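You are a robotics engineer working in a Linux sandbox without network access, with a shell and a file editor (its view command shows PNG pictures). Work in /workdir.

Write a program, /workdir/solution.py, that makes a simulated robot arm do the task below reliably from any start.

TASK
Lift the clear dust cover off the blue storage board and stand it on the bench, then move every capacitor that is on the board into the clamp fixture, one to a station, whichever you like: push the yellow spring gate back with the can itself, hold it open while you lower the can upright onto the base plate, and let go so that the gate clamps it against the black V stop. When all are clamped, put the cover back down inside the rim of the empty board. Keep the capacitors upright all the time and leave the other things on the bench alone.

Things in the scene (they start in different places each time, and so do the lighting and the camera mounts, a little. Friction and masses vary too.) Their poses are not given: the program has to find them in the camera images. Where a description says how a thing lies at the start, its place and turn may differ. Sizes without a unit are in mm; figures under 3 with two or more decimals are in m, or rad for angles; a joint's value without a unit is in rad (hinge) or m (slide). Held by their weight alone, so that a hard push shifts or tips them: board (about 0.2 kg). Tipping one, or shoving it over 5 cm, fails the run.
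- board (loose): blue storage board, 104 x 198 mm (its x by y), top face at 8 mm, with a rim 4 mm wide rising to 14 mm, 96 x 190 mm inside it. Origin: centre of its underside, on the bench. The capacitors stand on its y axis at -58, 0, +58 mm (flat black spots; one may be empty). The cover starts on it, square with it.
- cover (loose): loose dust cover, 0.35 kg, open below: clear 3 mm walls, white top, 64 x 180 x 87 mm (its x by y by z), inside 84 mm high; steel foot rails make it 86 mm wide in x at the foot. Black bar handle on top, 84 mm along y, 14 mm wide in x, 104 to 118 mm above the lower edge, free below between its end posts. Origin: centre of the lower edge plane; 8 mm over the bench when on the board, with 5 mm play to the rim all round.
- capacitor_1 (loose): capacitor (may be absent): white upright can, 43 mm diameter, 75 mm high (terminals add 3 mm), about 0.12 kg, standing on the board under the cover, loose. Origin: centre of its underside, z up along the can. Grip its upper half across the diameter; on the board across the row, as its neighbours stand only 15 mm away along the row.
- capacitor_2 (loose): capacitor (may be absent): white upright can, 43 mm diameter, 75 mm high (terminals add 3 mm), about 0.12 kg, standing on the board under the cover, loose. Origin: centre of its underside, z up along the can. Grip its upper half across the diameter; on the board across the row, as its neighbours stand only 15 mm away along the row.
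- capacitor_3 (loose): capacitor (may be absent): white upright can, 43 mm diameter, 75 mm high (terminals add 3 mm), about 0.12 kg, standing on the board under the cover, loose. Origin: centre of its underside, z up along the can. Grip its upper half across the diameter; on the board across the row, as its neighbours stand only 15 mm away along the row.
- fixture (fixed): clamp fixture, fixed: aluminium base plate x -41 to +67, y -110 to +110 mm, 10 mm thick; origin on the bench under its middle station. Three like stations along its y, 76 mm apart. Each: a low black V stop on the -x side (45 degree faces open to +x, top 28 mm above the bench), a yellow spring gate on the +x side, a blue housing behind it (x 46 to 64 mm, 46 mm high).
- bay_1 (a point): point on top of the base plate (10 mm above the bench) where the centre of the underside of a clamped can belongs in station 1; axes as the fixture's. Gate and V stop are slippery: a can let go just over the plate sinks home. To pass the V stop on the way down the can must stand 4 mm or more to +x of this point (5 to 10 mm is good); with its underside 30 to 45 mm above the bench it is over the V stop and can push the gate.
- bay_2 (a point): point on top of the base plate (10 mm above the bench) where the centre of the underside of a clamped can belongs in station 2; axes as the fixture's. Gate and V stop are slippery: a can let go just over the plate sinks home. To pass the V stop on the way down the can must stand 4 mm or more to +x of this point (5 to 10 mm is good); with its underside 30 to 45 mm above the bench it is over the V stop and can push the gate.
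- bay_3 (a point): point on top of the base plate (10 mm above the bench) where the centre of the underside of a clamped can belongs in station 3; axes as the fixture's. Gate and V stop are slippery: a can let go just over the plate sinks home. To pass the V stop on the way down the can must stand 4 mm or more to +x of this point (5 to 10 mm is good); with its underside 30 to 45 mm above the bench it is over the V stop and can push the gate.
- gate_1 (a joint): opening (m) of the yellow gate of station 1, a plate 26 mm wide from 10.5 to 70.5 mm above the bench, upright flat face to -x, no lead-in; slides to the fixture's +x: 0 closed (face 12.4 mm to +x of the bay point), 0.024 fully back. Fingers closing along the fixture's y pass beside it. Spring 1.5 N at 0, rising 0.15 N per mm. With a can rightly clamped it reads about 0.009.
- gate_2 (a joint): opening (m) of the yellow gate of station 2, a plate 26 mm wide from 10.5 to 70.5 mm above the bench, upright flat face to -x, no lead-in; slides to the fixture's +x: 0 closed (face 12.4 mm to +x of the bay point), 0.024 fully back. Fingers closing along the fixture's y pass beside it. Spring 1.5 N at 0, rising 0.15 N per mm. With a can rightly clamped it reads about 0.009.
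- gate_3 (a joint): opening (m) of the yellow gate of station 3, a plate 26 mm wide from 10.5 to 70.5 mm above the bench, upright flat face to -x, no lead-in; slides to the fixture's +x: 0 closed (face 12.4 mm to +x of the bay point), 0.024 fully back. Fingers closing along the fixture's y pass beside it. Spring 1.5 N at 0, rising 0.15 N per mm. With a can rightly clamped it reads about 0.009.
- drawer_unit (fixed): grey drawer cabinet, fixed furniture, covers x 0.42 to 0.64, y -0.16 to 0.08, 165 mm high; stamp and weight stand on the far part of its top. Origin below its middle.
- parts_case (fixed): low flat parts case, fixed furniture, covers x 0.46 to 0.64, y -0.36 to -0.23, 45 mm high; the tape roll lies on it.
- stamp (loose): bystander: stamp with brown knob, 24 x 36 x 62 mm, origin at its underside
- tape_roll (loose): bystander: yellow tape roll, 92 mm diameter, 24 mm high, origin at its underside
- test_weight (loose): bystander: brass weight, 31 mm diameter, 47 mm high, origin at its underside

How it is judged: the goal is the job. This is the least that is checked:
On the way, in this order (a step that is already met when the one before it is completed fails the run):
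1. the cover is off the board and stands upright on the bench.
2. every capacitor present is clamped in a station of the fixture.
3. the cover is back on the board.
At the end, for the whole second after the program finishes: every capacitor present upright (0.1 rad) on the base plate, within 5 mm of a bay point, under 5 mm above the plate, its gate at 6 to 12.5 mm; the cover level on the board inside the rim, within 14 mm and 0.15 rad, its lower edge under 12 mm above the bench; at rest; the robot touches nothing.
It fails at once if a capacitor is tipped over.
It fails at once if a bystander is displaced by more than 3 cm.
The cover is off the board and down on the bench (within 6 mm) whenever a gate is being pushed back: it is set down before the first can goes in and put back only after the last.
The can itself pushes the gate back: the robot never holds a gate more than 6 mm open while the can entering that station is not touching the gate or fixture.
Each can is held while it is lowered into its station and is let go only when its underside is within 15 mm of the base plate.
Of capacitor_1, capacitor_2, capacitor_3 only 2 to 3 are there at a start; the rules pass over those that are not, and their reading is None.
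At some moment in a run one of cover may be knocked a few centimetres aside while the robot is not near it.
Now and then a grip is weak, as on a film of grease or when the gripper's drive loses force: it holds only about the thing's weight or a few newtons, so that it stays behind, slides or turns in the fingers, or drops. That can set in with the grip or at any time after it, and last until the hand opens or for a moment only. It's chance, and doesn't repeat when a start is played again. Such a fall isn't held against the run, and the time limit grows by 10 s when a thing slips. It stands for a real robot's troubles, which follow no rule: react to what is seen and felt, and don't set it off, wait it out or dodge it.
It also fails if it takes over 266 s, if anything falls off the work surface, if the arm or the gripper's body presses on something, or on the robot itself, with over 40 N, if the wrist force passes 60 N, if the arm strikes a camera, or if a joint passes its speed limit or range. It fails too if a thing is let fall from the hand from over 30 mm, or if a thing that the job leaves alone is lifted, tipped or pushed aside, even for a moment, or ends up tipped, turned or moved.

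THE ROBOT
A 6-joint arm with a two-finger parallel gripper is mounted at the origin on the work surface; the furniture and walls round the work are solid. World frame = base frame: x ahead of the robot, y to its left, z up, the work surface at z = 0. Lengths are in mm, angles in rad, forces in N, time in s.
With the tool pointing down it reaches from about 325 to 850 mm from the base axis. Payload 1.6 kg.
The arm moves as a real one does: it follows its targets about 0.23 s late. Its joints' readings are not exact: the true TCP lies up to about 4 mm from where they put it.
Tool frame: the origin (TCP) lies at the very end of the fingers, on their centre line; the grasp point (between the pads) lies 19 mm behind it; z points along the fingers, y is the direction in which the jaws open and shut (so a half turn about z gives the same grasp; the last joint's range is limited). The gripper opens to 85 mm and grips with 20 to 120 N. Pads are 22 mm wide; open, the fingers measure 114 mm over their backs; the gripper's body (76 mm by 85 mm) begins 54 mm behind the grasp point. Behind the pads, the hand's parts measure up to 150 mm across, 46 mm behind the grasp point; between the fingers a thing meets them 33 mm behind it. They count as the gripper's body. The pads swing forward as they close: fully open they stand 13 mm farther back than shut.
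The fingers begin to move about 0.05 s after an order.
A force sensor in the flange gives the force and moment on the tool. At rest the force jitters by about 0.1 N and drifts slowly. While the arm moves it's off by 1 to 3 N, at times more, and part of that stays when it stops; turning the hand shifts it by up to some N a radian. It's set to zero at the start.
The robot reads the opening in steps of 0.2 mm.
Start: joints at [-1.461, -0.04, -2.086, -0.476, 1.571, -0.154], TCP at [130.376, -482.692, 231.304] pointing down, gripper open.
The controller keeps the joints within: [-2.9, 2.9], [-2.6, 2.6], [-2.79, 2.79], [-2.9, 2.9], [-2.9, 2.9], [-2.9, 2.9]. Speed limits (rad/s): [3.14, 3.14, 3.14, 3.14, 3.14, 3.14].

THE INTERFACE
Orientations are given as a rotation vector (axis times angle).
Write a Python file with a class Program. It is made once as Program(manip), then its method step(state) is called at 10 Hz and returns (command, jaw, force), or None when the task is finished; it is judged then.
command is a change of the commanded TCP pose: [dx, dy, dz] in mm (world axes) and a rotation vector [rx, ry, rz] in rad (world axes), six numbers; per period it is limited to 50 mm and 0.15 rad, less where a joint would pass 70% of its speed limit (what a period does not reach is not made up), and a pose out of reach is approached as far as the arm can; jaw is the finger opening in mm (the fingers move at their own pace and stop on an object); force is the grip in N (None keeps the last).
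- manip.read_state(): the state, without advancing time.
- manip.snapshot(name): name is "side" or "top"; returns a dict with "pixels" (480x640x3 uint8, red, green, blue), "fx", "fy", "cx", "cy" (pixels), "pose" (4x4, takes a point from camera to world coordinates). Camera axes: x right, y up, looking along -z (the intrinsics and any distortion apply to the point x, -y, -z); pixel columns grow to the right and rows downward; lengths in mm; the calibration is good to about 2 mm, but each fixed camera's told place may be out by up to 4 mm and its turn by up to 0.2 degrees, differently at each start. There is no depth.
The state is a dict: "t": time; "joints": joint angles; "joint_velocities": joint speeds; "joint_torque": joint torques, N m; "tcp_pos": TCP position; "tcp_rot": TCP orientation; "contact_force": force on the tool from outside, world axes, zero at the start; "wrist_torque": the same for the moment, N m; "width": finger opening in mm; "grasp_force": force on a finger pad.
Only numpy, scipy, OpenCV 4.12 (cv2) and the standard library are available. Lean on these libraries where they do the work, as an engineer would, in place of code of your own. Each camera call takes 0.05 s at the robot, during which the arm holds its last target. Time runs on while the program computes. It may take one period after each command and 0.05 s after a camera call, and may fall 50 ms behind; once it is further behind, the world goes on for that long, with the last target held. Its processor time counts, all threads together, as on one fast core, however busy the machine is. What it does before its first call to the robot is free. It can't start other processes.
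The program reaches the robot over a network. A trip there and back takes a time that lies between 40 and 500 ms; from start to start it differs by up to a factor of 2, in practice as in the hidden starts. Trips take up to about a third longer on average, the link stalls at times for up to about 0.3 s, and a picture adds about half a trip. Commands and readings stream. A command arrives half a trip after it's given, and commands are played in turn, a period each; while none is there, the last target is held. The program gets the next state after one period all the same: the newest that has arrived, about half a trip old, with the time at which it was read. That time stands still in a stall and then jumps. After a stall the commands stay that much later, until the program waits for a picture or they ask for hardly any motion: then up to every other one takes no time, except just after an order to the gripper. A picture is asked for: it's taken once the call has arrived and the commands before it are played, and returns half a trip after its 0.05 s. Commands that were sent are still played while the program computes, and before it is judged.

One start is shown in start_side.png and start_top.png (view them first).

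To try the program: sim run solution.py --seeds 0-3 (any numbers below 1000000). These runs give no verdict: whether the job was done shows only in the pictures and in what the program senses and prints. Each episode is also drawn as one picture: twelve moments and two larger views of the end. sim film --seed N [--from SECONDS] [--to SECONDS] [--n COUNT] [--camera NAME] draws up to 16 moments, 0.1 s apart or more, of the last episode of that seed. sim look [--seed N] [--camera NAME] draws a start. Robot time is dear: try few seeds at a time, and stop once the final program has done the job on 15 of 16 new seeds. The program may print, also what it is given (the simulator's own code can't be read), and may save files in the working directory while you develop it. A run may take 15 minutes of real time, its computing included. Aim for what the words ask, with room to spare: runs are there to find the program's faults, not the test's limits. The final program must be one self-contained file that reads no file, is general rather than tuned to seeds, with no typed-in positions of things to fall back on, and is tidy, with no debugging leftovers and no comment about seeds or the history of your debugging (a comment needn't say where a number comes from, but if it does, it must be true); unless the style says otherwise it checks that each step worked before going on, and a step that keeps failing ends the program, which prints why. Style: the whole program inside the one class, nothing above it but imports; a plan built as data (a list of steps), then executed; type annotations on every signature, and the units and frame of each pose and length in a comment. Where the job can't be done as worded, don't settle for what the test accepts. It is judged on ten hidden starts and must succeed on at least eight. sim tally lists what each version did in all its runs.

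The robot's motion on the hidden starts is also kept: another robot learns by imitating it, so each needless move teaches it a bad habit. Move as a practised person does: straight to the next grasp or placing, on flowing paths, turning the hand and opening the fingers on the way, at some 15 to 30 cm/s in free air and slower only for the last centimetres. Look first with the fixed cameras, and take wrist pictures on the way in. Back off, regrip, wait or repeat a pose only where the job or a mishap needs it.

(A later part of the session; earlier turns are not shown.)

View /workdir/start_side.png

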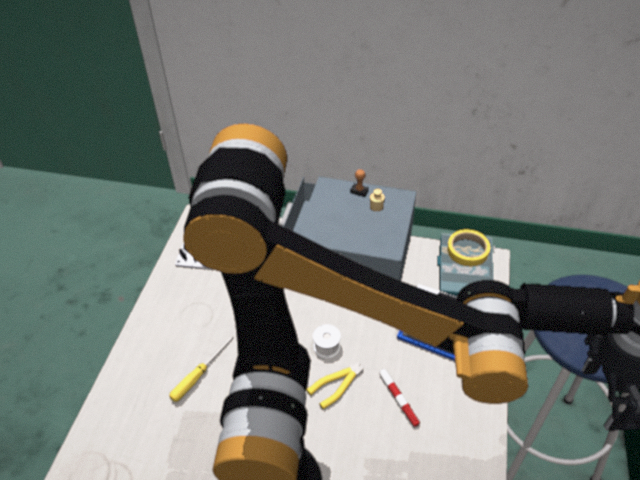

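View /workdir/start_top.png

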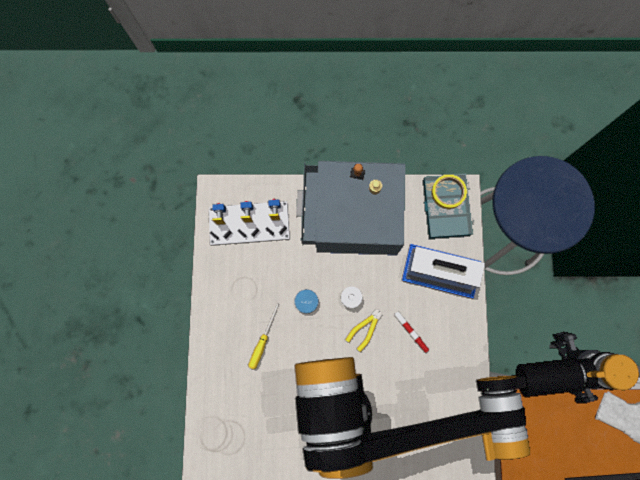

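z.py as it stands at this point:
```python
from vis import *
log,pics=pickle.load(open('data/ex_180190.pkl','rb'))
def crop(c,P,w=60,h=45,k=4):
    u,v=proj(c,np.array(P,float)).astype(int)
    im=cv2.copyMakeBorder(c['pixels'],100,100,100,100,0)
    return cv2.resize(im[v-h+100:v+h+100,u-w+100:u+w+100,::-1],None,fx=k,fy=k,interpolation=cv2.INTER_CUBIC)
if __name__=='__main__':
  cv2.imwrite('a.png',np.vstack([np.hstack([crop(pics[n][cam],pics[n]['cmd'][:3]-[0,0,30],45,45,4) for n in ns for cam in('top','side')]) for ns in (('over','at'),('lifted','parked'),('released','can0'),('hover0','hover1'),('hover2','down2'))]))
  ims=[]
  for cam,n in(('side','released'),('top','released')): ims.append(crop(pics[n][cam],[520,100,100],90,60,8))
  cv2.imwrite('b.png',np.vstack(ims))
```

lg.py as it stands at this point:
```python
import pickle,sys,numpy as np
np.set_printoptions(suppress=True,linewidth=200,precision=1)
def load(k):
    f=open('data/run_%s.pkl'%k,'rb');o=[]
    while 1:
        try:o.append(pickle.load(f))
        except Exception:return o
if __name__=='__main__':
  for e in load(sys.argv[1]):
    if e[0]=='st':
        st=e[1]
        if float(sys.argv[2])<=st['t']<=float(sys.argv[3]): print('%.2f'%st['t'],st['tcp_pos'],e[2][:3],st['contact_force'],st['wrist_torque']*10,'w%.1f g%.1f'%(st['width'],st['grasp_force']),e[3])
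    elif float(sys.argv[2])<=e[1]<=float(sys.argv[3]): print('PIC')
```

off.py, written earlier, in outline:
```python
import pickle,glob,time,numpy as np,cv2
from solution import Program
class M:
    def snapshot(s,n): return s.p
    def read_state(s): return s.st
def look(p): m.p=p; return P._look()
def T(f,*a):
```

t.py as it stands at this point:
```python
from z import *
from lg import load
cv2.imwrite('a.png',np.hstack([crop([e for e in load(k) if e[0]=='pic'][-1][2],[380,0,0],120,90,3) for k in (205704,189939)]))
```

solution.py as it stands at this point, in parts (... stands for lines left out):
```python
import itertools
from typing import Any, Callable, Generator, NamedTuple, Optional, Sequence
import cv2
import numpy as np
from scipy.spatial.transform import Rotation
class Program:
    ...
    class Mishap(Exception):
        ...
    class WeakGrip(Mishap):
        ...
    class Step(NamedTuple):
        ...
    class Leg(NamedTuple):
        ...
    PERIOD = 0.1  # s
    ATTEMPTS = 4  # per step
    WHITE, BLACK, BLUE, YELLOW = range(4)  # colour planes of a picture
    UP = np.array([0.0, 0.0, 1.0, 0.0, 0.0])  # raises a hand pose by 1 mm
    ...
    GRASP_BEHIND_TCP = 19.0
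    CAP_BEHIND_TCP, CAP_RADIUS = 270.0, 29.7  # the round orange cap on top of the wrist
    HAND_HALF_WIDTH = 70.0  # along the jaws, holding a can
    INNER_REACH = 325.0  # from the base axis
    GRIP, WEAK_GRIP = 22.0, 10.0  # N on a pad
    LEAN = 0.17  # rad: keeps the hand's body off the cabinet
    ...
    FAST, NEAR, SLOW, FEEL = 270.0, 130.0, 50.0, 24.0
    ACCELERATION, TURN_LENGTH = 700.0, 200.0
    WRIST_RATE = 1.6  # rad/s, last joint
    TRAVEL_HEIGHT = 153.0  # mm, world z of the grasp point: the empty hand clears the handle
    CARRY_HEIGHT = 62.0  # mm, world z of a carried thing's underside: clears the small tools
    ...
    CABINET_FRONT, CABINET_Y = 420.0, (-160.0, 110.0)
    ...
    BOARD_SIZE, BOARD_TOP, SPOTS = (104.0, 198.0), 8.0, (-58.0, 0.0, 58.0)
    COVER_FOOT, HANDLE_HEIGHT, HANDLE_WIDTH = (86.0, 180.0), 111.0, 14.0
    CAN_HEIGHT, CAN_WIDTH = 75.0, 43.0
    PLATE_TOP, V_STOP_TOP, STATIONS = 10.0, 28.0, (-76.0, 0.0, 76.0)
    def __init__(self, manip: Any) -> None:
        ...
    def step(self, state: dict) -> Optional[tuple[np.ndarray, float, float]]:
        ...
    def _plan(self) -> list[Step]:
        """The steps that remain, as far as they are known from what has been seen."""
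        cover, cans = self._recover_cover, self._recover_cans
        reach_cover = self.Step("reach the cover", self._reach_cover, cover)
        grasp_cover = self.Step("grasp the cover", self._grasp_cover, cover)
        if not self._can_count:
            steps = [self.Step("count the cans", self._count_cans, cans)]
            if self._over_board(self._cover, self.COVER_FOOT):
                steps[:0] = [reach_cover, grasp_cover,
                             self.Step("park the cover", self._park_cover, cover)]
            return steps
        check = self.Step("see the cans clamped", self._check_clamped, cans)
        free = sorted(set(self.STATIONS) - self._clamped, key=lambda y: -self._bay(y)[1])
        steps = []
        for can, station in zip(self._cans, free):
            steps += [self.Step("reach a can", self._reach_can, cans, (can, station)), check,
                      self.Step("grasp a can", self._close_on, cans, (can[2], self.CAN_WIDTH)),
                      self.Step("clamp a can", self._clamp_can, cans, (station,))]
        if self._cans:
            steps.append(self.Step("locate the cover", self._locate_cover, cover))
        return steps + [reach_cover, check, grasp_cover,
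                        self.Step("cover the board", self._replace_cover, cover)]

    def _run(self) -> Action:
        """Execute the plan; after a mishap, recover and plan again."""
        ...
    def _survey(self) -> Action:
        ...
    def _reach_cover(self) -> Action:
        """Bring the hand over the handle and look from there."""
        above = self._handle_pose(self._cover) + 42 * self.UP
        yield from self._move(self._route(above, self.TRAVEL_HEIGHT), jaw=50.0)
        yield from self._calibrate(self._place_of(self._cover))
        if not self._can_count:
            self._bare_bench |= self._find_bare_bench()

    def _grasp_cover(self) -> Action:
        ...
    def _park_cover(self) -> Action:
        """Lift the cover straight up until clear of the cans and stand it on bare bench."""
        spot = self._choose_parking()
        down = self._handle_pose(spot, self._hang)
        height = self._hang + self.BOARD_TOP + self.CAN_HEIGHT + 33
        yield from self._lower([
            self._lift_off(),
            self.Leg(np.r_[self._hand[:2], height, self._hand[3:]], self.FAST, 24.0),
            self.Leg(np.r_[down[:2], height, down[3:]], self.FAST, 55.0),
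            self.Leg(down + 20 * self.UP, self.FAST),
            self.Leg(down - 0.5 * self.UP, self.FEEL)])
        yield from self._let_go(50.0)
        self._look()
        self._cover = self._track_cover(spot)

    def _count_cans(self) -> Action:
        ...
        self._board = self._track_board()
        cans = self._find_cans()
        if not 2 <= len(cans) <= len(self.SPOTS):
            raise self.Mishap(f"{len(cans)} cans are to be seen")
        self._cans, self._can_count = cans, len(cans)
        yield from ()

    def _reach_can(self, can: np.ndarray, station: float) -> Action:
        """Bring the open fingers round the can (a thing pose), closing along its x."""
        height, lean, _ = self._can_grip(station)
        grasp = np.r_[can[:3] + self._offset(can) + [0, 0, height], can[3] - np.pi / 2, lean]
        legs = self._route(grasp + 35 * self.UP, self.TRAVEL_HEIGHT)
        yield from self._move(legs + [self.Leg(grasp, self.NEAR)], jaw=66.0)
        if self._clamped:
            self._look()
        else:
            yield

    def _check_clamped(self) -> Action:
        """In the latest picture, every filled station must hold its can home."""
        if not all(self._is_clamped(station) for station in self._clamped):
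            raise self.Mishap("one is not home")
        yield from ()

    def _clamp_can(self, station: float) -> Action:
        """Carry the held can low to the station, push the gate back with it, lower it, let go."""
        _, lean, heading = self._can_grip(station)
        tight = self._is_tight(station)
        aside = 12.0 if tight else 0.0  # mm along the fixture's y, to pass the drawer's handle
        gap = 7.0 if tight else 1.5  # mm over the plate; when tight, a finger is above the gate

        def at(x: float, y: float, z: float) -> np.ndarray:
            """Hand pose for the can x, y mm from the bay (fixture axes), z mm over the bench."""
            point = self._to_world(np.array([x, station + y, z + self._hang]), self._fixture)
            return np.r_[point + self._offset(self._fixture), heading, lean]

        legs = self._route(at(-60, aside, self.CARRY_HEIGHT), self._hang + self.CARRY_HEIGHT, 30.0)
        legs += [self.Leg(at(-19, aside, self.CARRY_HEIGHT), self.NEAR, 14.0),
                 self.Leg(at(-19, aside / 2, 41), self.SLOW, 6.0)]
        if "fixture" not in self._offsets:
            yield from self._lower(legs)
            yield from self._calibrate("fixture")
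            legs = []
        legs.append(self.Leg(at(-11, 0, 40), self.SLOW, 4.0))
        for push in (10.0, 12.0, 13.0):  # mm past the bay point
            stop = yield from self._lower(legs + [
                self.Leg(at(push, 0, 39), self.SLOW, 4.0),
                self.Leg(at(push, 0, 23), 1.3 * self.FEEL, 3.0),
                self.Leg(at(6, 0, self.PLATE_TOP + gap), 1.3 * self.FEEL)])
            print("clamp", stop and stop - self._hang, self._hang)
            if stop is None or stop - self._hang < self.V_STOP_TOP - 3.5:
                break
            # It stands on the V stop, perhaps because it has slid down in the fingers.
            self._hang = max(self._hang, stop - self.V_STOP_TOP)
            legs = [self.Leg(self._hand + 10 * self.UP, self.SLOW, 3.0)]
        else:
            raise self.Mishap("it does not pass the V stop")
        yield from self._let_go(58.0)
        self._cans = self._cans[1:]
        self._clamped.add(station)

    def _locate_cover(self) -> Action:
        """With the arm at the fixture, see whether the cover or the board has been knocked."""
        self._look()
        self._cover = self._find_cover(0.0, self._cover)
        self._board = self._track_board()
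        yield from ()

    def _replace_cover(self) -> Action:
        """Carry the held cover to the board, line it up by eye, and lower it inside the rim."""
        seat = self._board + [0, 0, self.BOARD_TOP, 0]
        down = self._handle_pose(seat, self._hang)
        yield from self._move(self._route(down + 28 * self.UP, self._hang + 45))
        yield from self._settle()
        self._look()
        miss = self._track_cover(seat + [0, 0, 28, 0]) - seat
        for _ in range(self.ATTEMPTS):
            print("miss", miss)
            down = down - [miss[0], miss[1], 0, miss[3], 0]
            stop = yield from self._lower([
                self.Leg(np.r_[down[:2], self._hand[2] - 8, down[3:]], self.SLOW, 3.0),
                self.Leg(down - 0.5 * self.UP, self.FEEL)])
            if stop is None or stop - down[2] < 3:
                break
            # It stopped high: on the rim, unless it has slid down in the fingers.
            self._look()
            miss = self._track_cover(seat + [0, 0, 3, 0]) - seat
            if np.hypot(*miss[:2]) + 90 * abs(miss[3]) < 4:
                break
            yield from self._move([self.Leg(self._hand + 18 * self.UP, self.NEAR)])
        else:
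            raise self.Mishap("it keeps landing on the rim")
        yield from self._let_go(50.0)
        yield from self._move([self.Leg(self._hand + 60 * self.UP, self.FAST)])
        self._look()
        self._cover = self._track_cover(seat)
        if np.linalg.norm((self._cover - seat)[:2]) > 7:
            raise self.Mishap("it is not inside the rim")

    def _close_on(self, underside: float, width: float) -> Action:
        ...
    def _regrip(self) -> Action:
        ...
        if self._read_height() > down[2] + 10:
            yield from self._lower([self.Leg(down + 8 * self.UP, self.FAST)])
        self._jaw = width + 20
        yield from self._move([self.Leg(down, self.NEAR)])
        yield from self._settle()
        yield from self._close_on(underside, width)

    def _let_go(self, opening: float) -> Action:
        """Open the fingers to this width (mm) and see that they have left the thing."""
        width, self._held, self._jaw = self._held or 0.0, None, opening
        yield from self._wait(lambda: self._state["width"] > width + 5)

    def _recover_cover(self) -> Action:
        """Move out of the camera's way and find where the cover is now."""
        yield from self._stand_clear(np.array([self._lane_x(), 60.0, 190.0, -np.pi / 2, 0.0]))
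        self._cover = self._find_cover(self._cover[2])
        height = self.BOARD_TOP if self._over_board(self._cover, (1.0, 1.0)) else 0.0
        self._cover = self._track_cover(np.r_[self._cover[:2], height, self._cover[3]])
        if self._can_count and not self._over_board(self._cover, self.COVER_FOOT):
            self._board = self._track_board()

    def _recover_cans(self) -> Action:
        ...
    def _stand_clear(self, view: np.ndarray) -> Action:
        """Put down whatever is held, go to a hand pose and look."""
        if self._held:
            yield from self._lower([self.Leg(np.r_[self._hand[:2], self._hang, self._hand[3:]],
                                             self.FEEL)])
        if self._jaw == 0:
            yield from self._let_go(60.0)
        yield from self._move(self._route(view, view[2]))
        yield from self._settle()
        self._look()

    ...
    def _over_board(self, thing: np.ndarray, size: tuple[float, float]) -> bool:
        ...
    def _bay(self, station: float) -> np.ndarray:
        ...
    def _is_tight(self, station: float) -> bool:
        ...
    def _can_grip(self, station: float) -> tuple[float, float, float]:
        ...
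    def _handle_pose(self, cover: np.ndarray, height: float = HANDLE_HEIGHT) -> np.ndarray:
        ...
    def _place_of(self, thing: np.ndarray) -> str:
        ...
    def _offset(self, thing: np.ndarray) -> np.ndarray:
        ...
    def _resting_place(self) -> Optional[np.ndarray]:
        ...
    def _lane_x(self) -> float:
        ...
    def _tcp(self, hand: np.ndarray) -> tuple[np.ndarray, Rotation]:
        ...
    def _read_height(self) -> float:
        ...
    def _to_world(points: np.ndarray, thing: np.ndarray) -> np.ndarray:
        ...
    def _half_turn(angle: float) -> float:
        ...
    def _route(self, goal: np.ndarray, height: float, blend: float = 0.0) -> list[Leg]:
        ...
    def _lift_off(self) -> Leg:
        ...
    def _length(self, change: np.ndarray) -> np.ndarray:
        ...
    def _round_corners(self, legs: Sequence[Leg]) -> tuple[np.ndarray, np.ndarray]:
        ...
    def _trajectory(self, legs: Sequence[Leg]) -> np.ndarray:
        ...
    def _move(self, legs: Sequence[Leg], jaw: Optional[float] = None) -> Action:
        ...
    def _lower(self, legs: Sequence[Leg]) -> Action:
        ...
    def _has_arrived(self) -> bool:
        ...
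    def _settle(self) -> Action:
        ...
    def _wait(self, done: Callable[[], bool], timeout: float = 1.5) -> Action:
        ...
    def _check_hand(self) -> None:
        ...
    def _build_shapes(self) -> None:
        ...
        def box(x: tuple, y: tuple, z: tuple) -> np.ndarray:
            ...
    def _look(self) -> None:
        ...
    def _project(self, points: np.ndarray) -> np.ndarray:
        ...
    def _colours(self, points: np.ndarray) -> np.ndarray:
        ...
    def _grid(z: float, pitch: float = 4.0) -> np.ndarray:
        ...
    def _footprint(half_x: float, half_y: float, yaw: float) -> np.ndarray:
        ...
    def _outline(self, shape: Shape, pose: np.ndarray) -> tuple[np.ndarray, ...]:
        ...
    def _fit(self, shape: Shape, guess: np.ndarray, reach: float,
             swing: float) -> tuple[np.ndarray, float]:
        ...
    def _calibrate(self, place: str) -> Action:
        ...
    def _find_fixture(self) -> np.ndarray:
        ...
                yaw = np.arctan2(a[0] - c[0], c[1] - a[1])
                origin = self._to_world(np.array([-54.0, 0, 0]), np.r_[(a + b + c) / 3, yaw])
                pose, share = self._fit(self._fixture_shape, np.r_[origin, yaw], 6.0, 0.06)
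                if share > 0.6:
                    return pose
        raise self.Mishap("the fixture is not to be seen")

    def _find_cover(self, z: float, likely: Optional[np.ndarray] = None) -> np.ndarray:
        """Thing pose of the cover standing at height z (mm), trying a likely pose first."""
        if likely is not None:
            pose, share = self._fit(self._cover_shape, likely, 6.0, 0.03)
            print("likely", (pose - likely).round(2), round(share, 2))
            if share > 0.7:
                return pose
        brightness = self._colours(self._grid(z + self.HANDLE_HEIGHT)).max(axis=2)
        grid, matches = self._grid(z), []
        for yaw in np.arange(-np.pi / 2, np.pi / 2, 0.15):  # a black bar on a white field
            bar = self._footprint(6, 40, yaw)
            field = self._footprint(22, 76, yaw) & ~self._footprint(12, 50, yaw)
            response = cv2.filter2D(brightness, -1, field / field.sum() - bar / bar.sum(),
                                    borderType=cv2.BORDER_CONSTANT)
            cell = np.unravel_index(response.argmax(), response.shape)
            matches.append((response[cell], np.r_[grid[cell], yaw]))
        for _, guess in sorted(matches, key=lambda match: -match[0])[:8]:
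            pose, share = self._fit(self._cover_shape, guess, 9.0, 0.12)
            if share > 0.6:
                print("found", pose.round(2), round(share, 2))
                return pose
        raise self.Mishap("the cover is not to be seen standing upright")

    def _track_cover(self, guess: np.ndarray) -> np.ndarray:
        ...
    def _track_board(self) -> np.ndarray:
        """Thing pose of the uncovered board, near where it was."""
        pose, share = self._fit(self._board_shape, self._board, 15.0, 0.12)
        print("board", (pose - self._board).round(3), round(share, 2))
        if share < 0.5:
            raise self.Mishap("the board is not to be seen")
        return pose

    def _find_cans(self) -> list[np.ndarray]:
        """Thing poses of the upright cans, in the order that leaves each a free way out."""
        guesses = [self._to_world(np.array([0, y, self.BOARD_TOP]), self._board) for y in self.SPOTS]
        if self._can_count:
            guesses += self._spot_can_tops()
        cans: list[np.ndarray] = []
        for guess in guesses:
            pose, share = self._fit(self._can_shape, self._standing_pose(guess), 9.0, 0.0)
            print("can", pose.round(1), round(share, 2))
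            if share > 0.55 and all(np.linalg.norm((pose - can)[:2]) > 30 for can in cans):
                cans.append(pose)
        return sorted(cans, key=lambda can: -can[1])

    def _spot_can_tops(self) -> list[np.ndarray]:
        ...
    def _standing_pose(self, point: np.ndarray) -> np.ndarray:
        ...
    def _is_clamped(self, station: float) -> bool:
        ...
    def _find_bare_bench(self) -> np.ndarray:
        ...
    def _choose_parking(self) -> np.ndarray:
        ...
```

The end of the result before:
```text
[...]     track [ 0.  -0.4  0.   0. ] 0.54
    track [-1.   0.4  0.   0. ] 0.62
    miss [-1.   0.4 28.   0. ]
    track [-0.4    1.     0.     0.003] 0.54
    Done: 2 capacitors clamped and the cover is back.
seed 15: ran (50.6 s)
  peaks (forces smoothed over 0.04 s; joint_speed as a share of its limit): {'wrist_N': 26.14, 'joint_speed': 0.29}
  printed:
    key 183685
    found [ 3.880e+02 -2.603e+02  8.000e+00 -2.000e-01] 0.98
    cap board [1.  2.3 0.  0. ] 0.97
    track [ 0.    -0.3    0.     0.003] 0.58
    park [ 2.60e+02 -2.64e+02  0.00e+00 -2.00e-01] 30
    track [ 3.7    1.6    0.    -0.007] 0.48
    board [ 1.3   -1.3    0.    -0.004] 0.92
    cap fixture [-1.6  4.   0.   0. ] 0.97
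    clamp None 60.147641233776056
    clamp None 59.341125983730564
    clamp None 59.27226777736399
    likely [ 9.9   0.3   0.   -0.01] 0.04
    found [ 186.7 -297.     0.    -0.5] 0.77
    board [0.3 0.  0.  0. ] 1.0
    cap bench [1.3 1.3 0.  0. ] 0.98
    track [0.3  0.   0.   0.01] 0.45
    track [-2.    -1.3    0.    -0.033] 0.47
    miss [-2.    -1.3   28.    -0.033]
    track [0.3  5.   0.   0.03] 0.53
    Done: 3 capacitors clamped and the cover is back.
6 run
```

```bash
cd /workdir; cat > t.py <<'E'
from z import *
from lg import load
from off import P,look
rows=[];m=[]
for k in (181314,183685):
    ev=[e for e in load(k) if e[0]=='pic']
    rows.append(np.hstack([crop(ev[i][2],[280,-250,0],60,60,3) for i in (0,3,-4,-1)]))
    P._picture=None;look(ev[0][2]);a=P._find_bare_bench();look(ev[1][2]);b=P._find_bare_bench()
    m+=[cv2.resize(x[::-1,::-1].astype(np.uint8)*255,(360,305),interpolation=0) for x in (a,a|b)]
rows.append(cv2.cvtColor(np.hstack(m),8))
cv2.imwrite('a.png',np.vstack(rows))
E
python3 t.py; python3 lg.py 181314 4.4 7.6
```

View /workdir/a.png

```text
4.42 [ 368.4 -269.9  118.6] [ 369.  -269.6  210.6] [ 0.   1.3 -6.6] [-0.1 -0.   0.1] w13.4 g26.9 0.0
4.52 [ 368.6 -270.1  130.5] [ 364.5 -269.7  221.9] [-0.4  1.1 -5.3] [-0.2  0.   0.2] w13.4 g26.9 0.0
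4.62 [ 369.2 -270.7  149.5] [ 355.1 -270.   227.9] [-0.8  0.2 -5.2] [-0.2  0.   0. ] w13.4 g26.9 0.0
4.72 [ 369.3 -270.8  168.3] [ 338.8 -270.4  229.2] [ 0.2  0.4 -4.5] [-0.3 -0.2  0. ] w13.4 g26.9 0.0
4.83 [ 368.  -269.7  184.4] [ 315.7 -270.9  229.2] [-0.   0.1 -5. ] [-0.3 -0.4  0. ] w13.4 g26.9 0.0
4.92 [ 362.9 -269.1  196.1] [ 289.8 -271.6  228.8] [ 0.8  0.4 -4.6] [-1.1 -0.7  0.1] w13.4 g26.9 0.0
5.03 [ 353.2 -270.2  204.9] [ 270.  -272.1  223.8] [-0.1 -0.2 -4.3] [-1.3 -1.2  0.2] w13.4 g27.0 0.0
5.12 [ 337.  -270.8  209. ] [ 256.5 -272.4  214.1] [ 1.5  0.3 -3.8] [-0.4 -0.5  0.2] w13.4 g26.9 0.0
5.22 [ 316.6 -271.7  210.6] [ 247.8 -272.6  199.4] [ 0.3 -0.1 -3.5] [-0.2  0.   0.1] w13.4 g26.9 0.0
5.33 [ 295.6 -272.7  209.2] [ 244.1 -272.7  177.9] [-0.9  0.5 -4.4] [0.1 0.3 0. ] w13.4 g26.9 0.0
5.42 [ 276.9 -273.5  203.4] [ 244.  -272.7  156.3] [-1.2  0.3 -4.2] [0.9 1.1 0.2] w13.4 g26.9 0.0
5.52 [ 264.4 -273.9  194.4] [ 244.  -272.7  141.5] [-0.5  0.8 -3.3] [0.5 0.4 0. ] w13.4 g27.0 0.0
5.62 [ 254.7 -274.6  178.9] [ 244.  -272.7  133.5] [-0.3 -0.  -4.4] [-0.6  1.2  0.2] w13.4 g26.9 0.0
5.72 [ 249.8 -274.9  160.8] [ 244.  -272.7  130.7] [-0.3  0.4 -4.7] [-0.3  0.7  0.2] w13.4 g26.9 0.0
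5.83 [ 247.2 -274.8  143.6] [ 244.  -272.7  128.3] [-0.8 -0.8 -5.1] [-0.1  0.1 -0. ] w13.4 g26.9 0.0
5.92 [ 245.8 -274.4  130.3] [ 244.  -272.7  126. ] [-1.1  0.3 -4.9] [ 0. -0. -0.] w13.4 g26.9 0.0
6.03 [ 245.1 -274.1  121.7] [ 244.  -272.7  123.6] [-0.3  0.3 -3.7] [ 0.  -0.1  0.2] w13.4 g26.9 0.0
6.12 [ 244.8 -273.9  116.3] [ 244.  -272.7  121.3] [-0.4  0.6 -4.3] [-0.  -0.1 -0.1] w13.4 g26.9 0.0
6.22 [ 244.5 -273.8  112.6] [ 244.  -272.7  118.9] [ 0.1  0.6 -4.2] [-0.2 -0.1  0.1] w13.4 g26.9 0.0
6.33 [ 244.7 -273.9  109.4] [ 244.  -272.7  116.5] [-1.1 -0.6  0.4] [1.9 0.8 0.1] w13.4 g27.5 0.0
6.42 [ 245.2 -274.1  107.1] [ 244.  -272.7  114.2] [-0.1 -1.1  2.3] [0.8 0.3 0.1] w13.4 g27.9 0.0
6.53 [ 245.1 -273.9  104.3] [ 244.  -272.7  112.7] [ 0.6 -1.3  2.5] [0.4 0.  0.2] w13.4 g28.3 0.0
6.62 [ 245.2 -274.2  102.1] [ 244.  -272.7  121.1] [ 0.4  2.7 13.3] [6.  2.1 0. ] w13.4 g30.5 0.0
6.72 [ 246.6 -275.6  101.8] [ 244.  -272.7  121.1] [-1.6  4.  24.2] [ 8.3  4.9 -1.1] w13.4 g32.8 0.0
6.83 [ 247.3 -276.7  101.7] [ 244.  -272.7  121.1] [-1.7  2.6 25.4] [ 7.2  4.3 -1.2] w13.4 g33.1 0.0
6.92 [ 245.5 -276.5  101.7] [ 244.  -272.7  121.1] [ 1.6 -5.7 13.7] [-7.  -4.6 -0.5] w13.4 g29.7 0.0
7.03 [ 245.3 -274.7  101.9] [ 244.  -272.7  121.1] [ 1.2 -3.4  8.1] [-4.7 -3.6 -1. ] w13.4 g28.9 50.0
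7.12 [ 244.8 -273.8  102.1] [ 244.  -272.7  121.1] [ 1.4 -2.8  5.3] [-3.  -4.5 -1. ] w13.4 g28.6 50.0
PIC
7.22 [ 244.1 -272.8  101.4] [ 244.  -272.7  124.6] [-0.2  0.  -0.5] [ 0.1 -0.  -0. ] w19.4 g0.0 50.0
7.52 [ 244.  -272.3  101.7] [ 244.2 -272.7  135. ] [-0.3 -0.  -0.5] [ 0.  -0.   0.1] w50.0 g0.0 50.0
```

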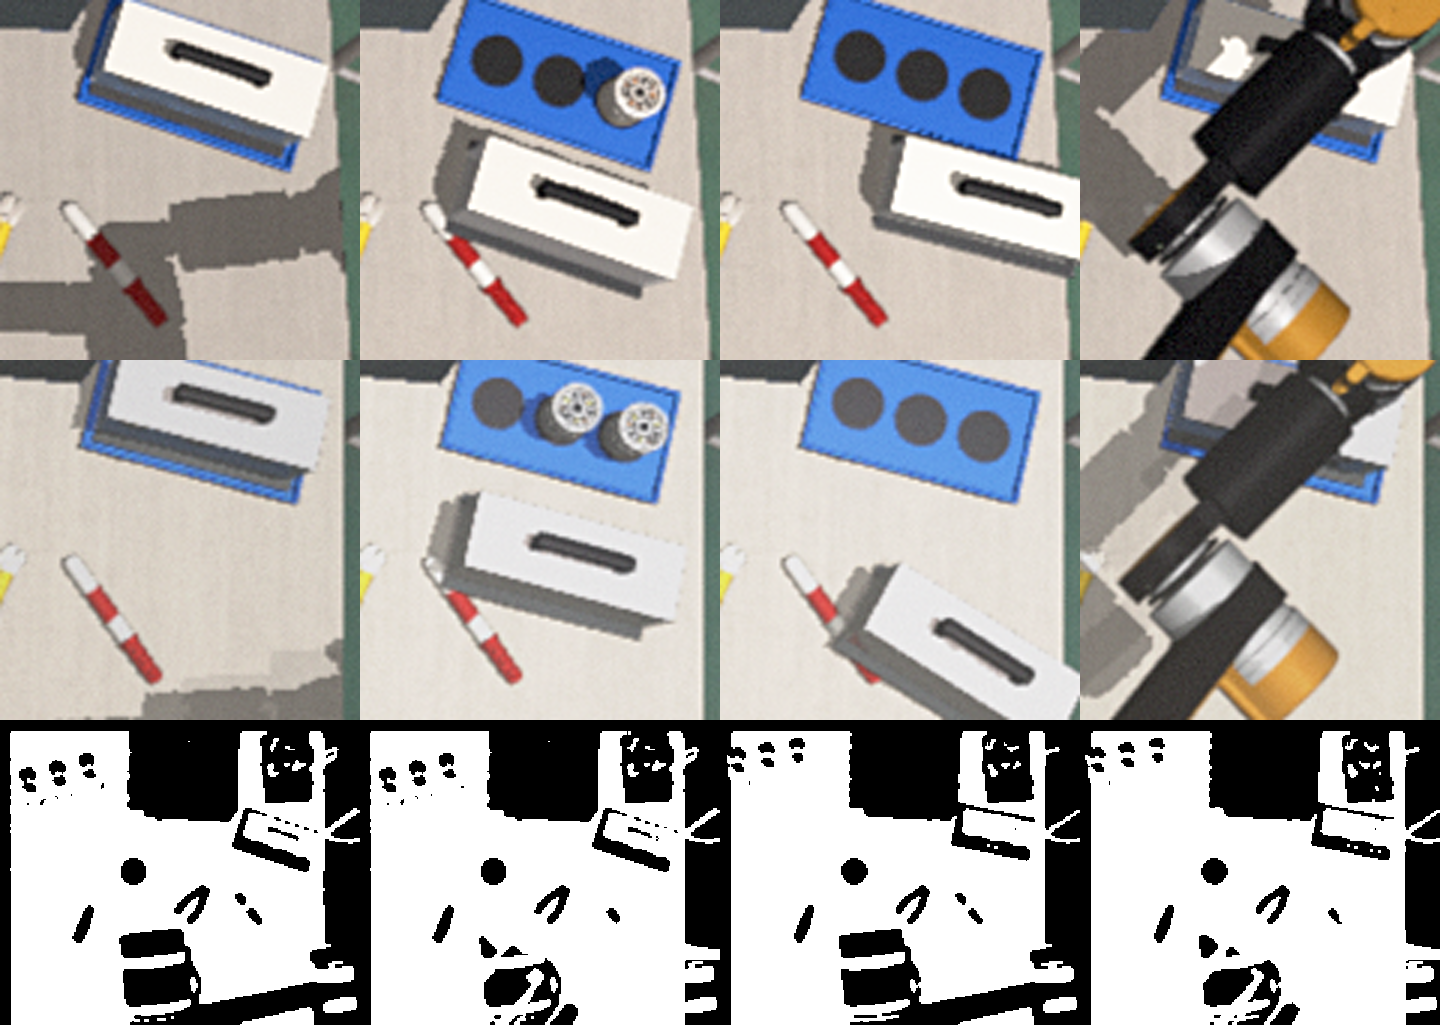

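```bash
cd /workdir; python3 - <<'E'
s=open('solution.py').read()
def R(a,b,n=1):
    global s
    assert s.count(a)>=1,a
    s=s.replace(a,b)
def between(a,b,new):
    global s
    i=s.index(a);j=s.index(b,i);s=s[:i]+new+s[j:]
between("        steps = []\n        for can, station","    def _run(",'''        steps = []
        for station in free[:len(self._cans)]:
            steps += [self.Step("reach a can", self._reach_can, cans, (station,)), check,
                      self.Step("grasp a can", self._grasp_can, cans),
                      self.Step("clamp a can", self._clamp_can, cans, (station,)),
                      self.Step("see what is left", self._review_board, cans)]
        if steps:
            steps.append(self.Step("locate the cover", self._locate_cover, cover))
        return steps + [reach_cover, check, grasp_cover,
                        self.Step("cover the board", self._replace_cover, cover)]

''')
R('''    def _reach_can(self, can: np.ndarray, station: float) -> Action:
        """Bring the open fingers round the can (a thing pose), closing along its x."""
''','''    def _reach_can(self, station: float) -> Action:
        """Bring the open fingers round the next can, in the grip that suits the station."""
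        can = self._cans[0]
''')
R('''    def _clamp_can(''','''    def _grasp_can(self) -> Action:
        """Close the fingers on the next can."""
        yield from self._close_on(self._cans[0][2], self.CAN_WIDTH)

    def _clamp_can(''')
between("    def _locate_cover(","    def _replace_cover",'''    def _review_board(self) -> Action:
        """In the latest picture, see that the board and the other cans have not been knocked."""
        self._board = self._track_board()
        for i, can in enumerate(self._cans):
            self._cans[i], share = self._fit(self._can_shape, can, 9.0, 0.0)
            if share < 0.7:
                raise self.Mishap("a can is not where it was")
        yield from ()

    def _locate_cover(self) -> Action:
        """Find the parked cover in the latest picture: it may have been knocked aside."""
        self._cover = self._find_cover(0.0)
        yield from ()

''')
between("    def _find_cover(","        brightness =",'''    def _find_cover(self, z: float) -> np.ndarray:
        """Thing pose of the cover, standing anywhere at height z (mm)."""
''')
between("    def _let_go(","    def _recover_cover",'''    def _let_go(self, opening: float) -> Action:
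        """Open the fingers to this width (mm), looking meanwhile, until they are off the thing."""
        width, self._held, self._jaw = self._held or 0.0, None, opening
        yield
        self._look()
        yield from self._wait(lambda: self._manip.read_state()["width"] > width + 5)

''')
R('''        yield from self._let_go(50.0)
        self._look()
''','''        yield from self._let_go(50.0)
''')
R('''        if self._jaw == 0:
            yield from self._let_go(60.0)
''','''            yield from self._let_go(60.0)
        self._jaw = self._jaw or 60.0
''')
R('''        if not self._can_count:
            self._bare_bench |= self._find_bare_bench()
''','''        if not self._can_count:  # add the part of the bench that the arm hid at the start
            grid, bearing = self._grid(0.0), np.arctan2(above[1], above[0])
            in_view = np.arctan2(grid[..., 1], grid[..., 0]) < bearing - 0.55
            self._bare_bench |= self._find_bare_bench() & in_view
''')
between('        pose, share = self._fit(self._board_shape','    def _find_cans','''        for reach, swing, enough in ((6.0, 0.03, 0.85), (48.0, 0.3, 0.5)):
            pose, share = self._fit(self._board_shape, self._board, reach, swing)
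            print("board", (pose - self._board).round(3), round(share, 2))
            if share > enough:
                return pose
        raise self.Mishap("the board is not to be seen")

''')
open('solution.py','w').write(s)
E
cat > off.py <<'E'
import pickle,glob,time,numpy as np,cv2,io,contextlib
from solution import Program
from lg import load
np.set_printoptions(suppress=True,precision=3,linewidth=200)
class M:
    def snapshot(s,n): return s.p
m=M();P=Program(m)
def look(p): m.p=p; P._look()
def draw(shape,pose,w=48,h=40,k=5):
    pts,n,c=P._outline(shape,pose);uv=P._project(P._to_world(pts,pose));u,v=uv.mean(0).astype(int)
    im=cv2.copyMakeBorder(P._picture['pixels'],100,100,100,100,0)
    im=cv2.resize(im[v-h+100:v+h+100,u-w+100:u+w+100,::-1],None,fx=k,fy=k,interpolation=cv2.INTER_CUBIC)
    for q in uv: cv2.circle(im,tuple(np.round((q-[u-w,v-h]+.5)*k-.5).astype(int).tolist()),1,(0,0,255),-1)
    return im
if __name__=='__main__':
    ims=[]
    for f in sorted(glob.glob('data/run_*')):
        ev=[e for e in load(f[9:-4]) if e[0]=='pic'];look(ev[0][2]);P._board=P._find_cover(8.)*[1,1,0,1];P._bare_bench=P._find_bare_bench()
        look(ev[1][2]);g=P._grid(0.);P._bare_bench|=P._find_bare_bench()&(np.arctan2(g[...,1],g[...,0])<np.arctan2(ev[1][3][1],ev[1][3][0])-.55);P._choose_parking()
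        if f[9:-4] in('183685','181314','193735'):
            look(ev[-4][2]);B=P._track_board();r=[draw(P._board_shape,B)]
            for e,z in((ev[-2],36),(ev[-1],8)): look(e[2]);r.append(draw(P._cover_shape,P._track_cover(B+[0,0,z,0])))
            ims.append(np.hstack(r))
    cv2.imwrite('a.png',np.vstack(ims))
E
python3 off.py | grep -v found
```

View /workdir/a.png

```text
park [ 204.   -308.      0.     -1.62] 30
park [ 176.   -304.      0.     -1.72] 30
board [ 6.    -5.7    0.     0.034] 1.0
track [-1.     0.7    0.     0.003] 0.61
track [-0.6    1.     0.    -0.003] 0.54
park [ 136.   -312.      0.     -1.46] 30
park [ 200.   -300.      0.     -1.42] 30
board [ 1.4   -1.3    0.    -0.003] 1.0
track [-2.   -1.4   0.   -0.03] 0.46
track [0.3   4.7   0.    0.026] 0.52
park [ 172.   -300.      0.     -1.56] 30
park [ 152.   -312.      0.     -1.53] 30
park [ 192.   -308.      0.     -1.66] 30
board [ 1.3   -2.4    0.    -0.013] 1.0
track [-1.3   2.    0.   -0.01] 0.53
track [ 2.    -0.6    0.     0.017] 0.52
park [ 124.   -316.      0.     -1.52] 30
park [ 140.  -312.     0.    -1.5] 30
park [ 160.   -304.      0.     -1.59] 30
park [ 180.   -308.      0.     -1.68] 30
```

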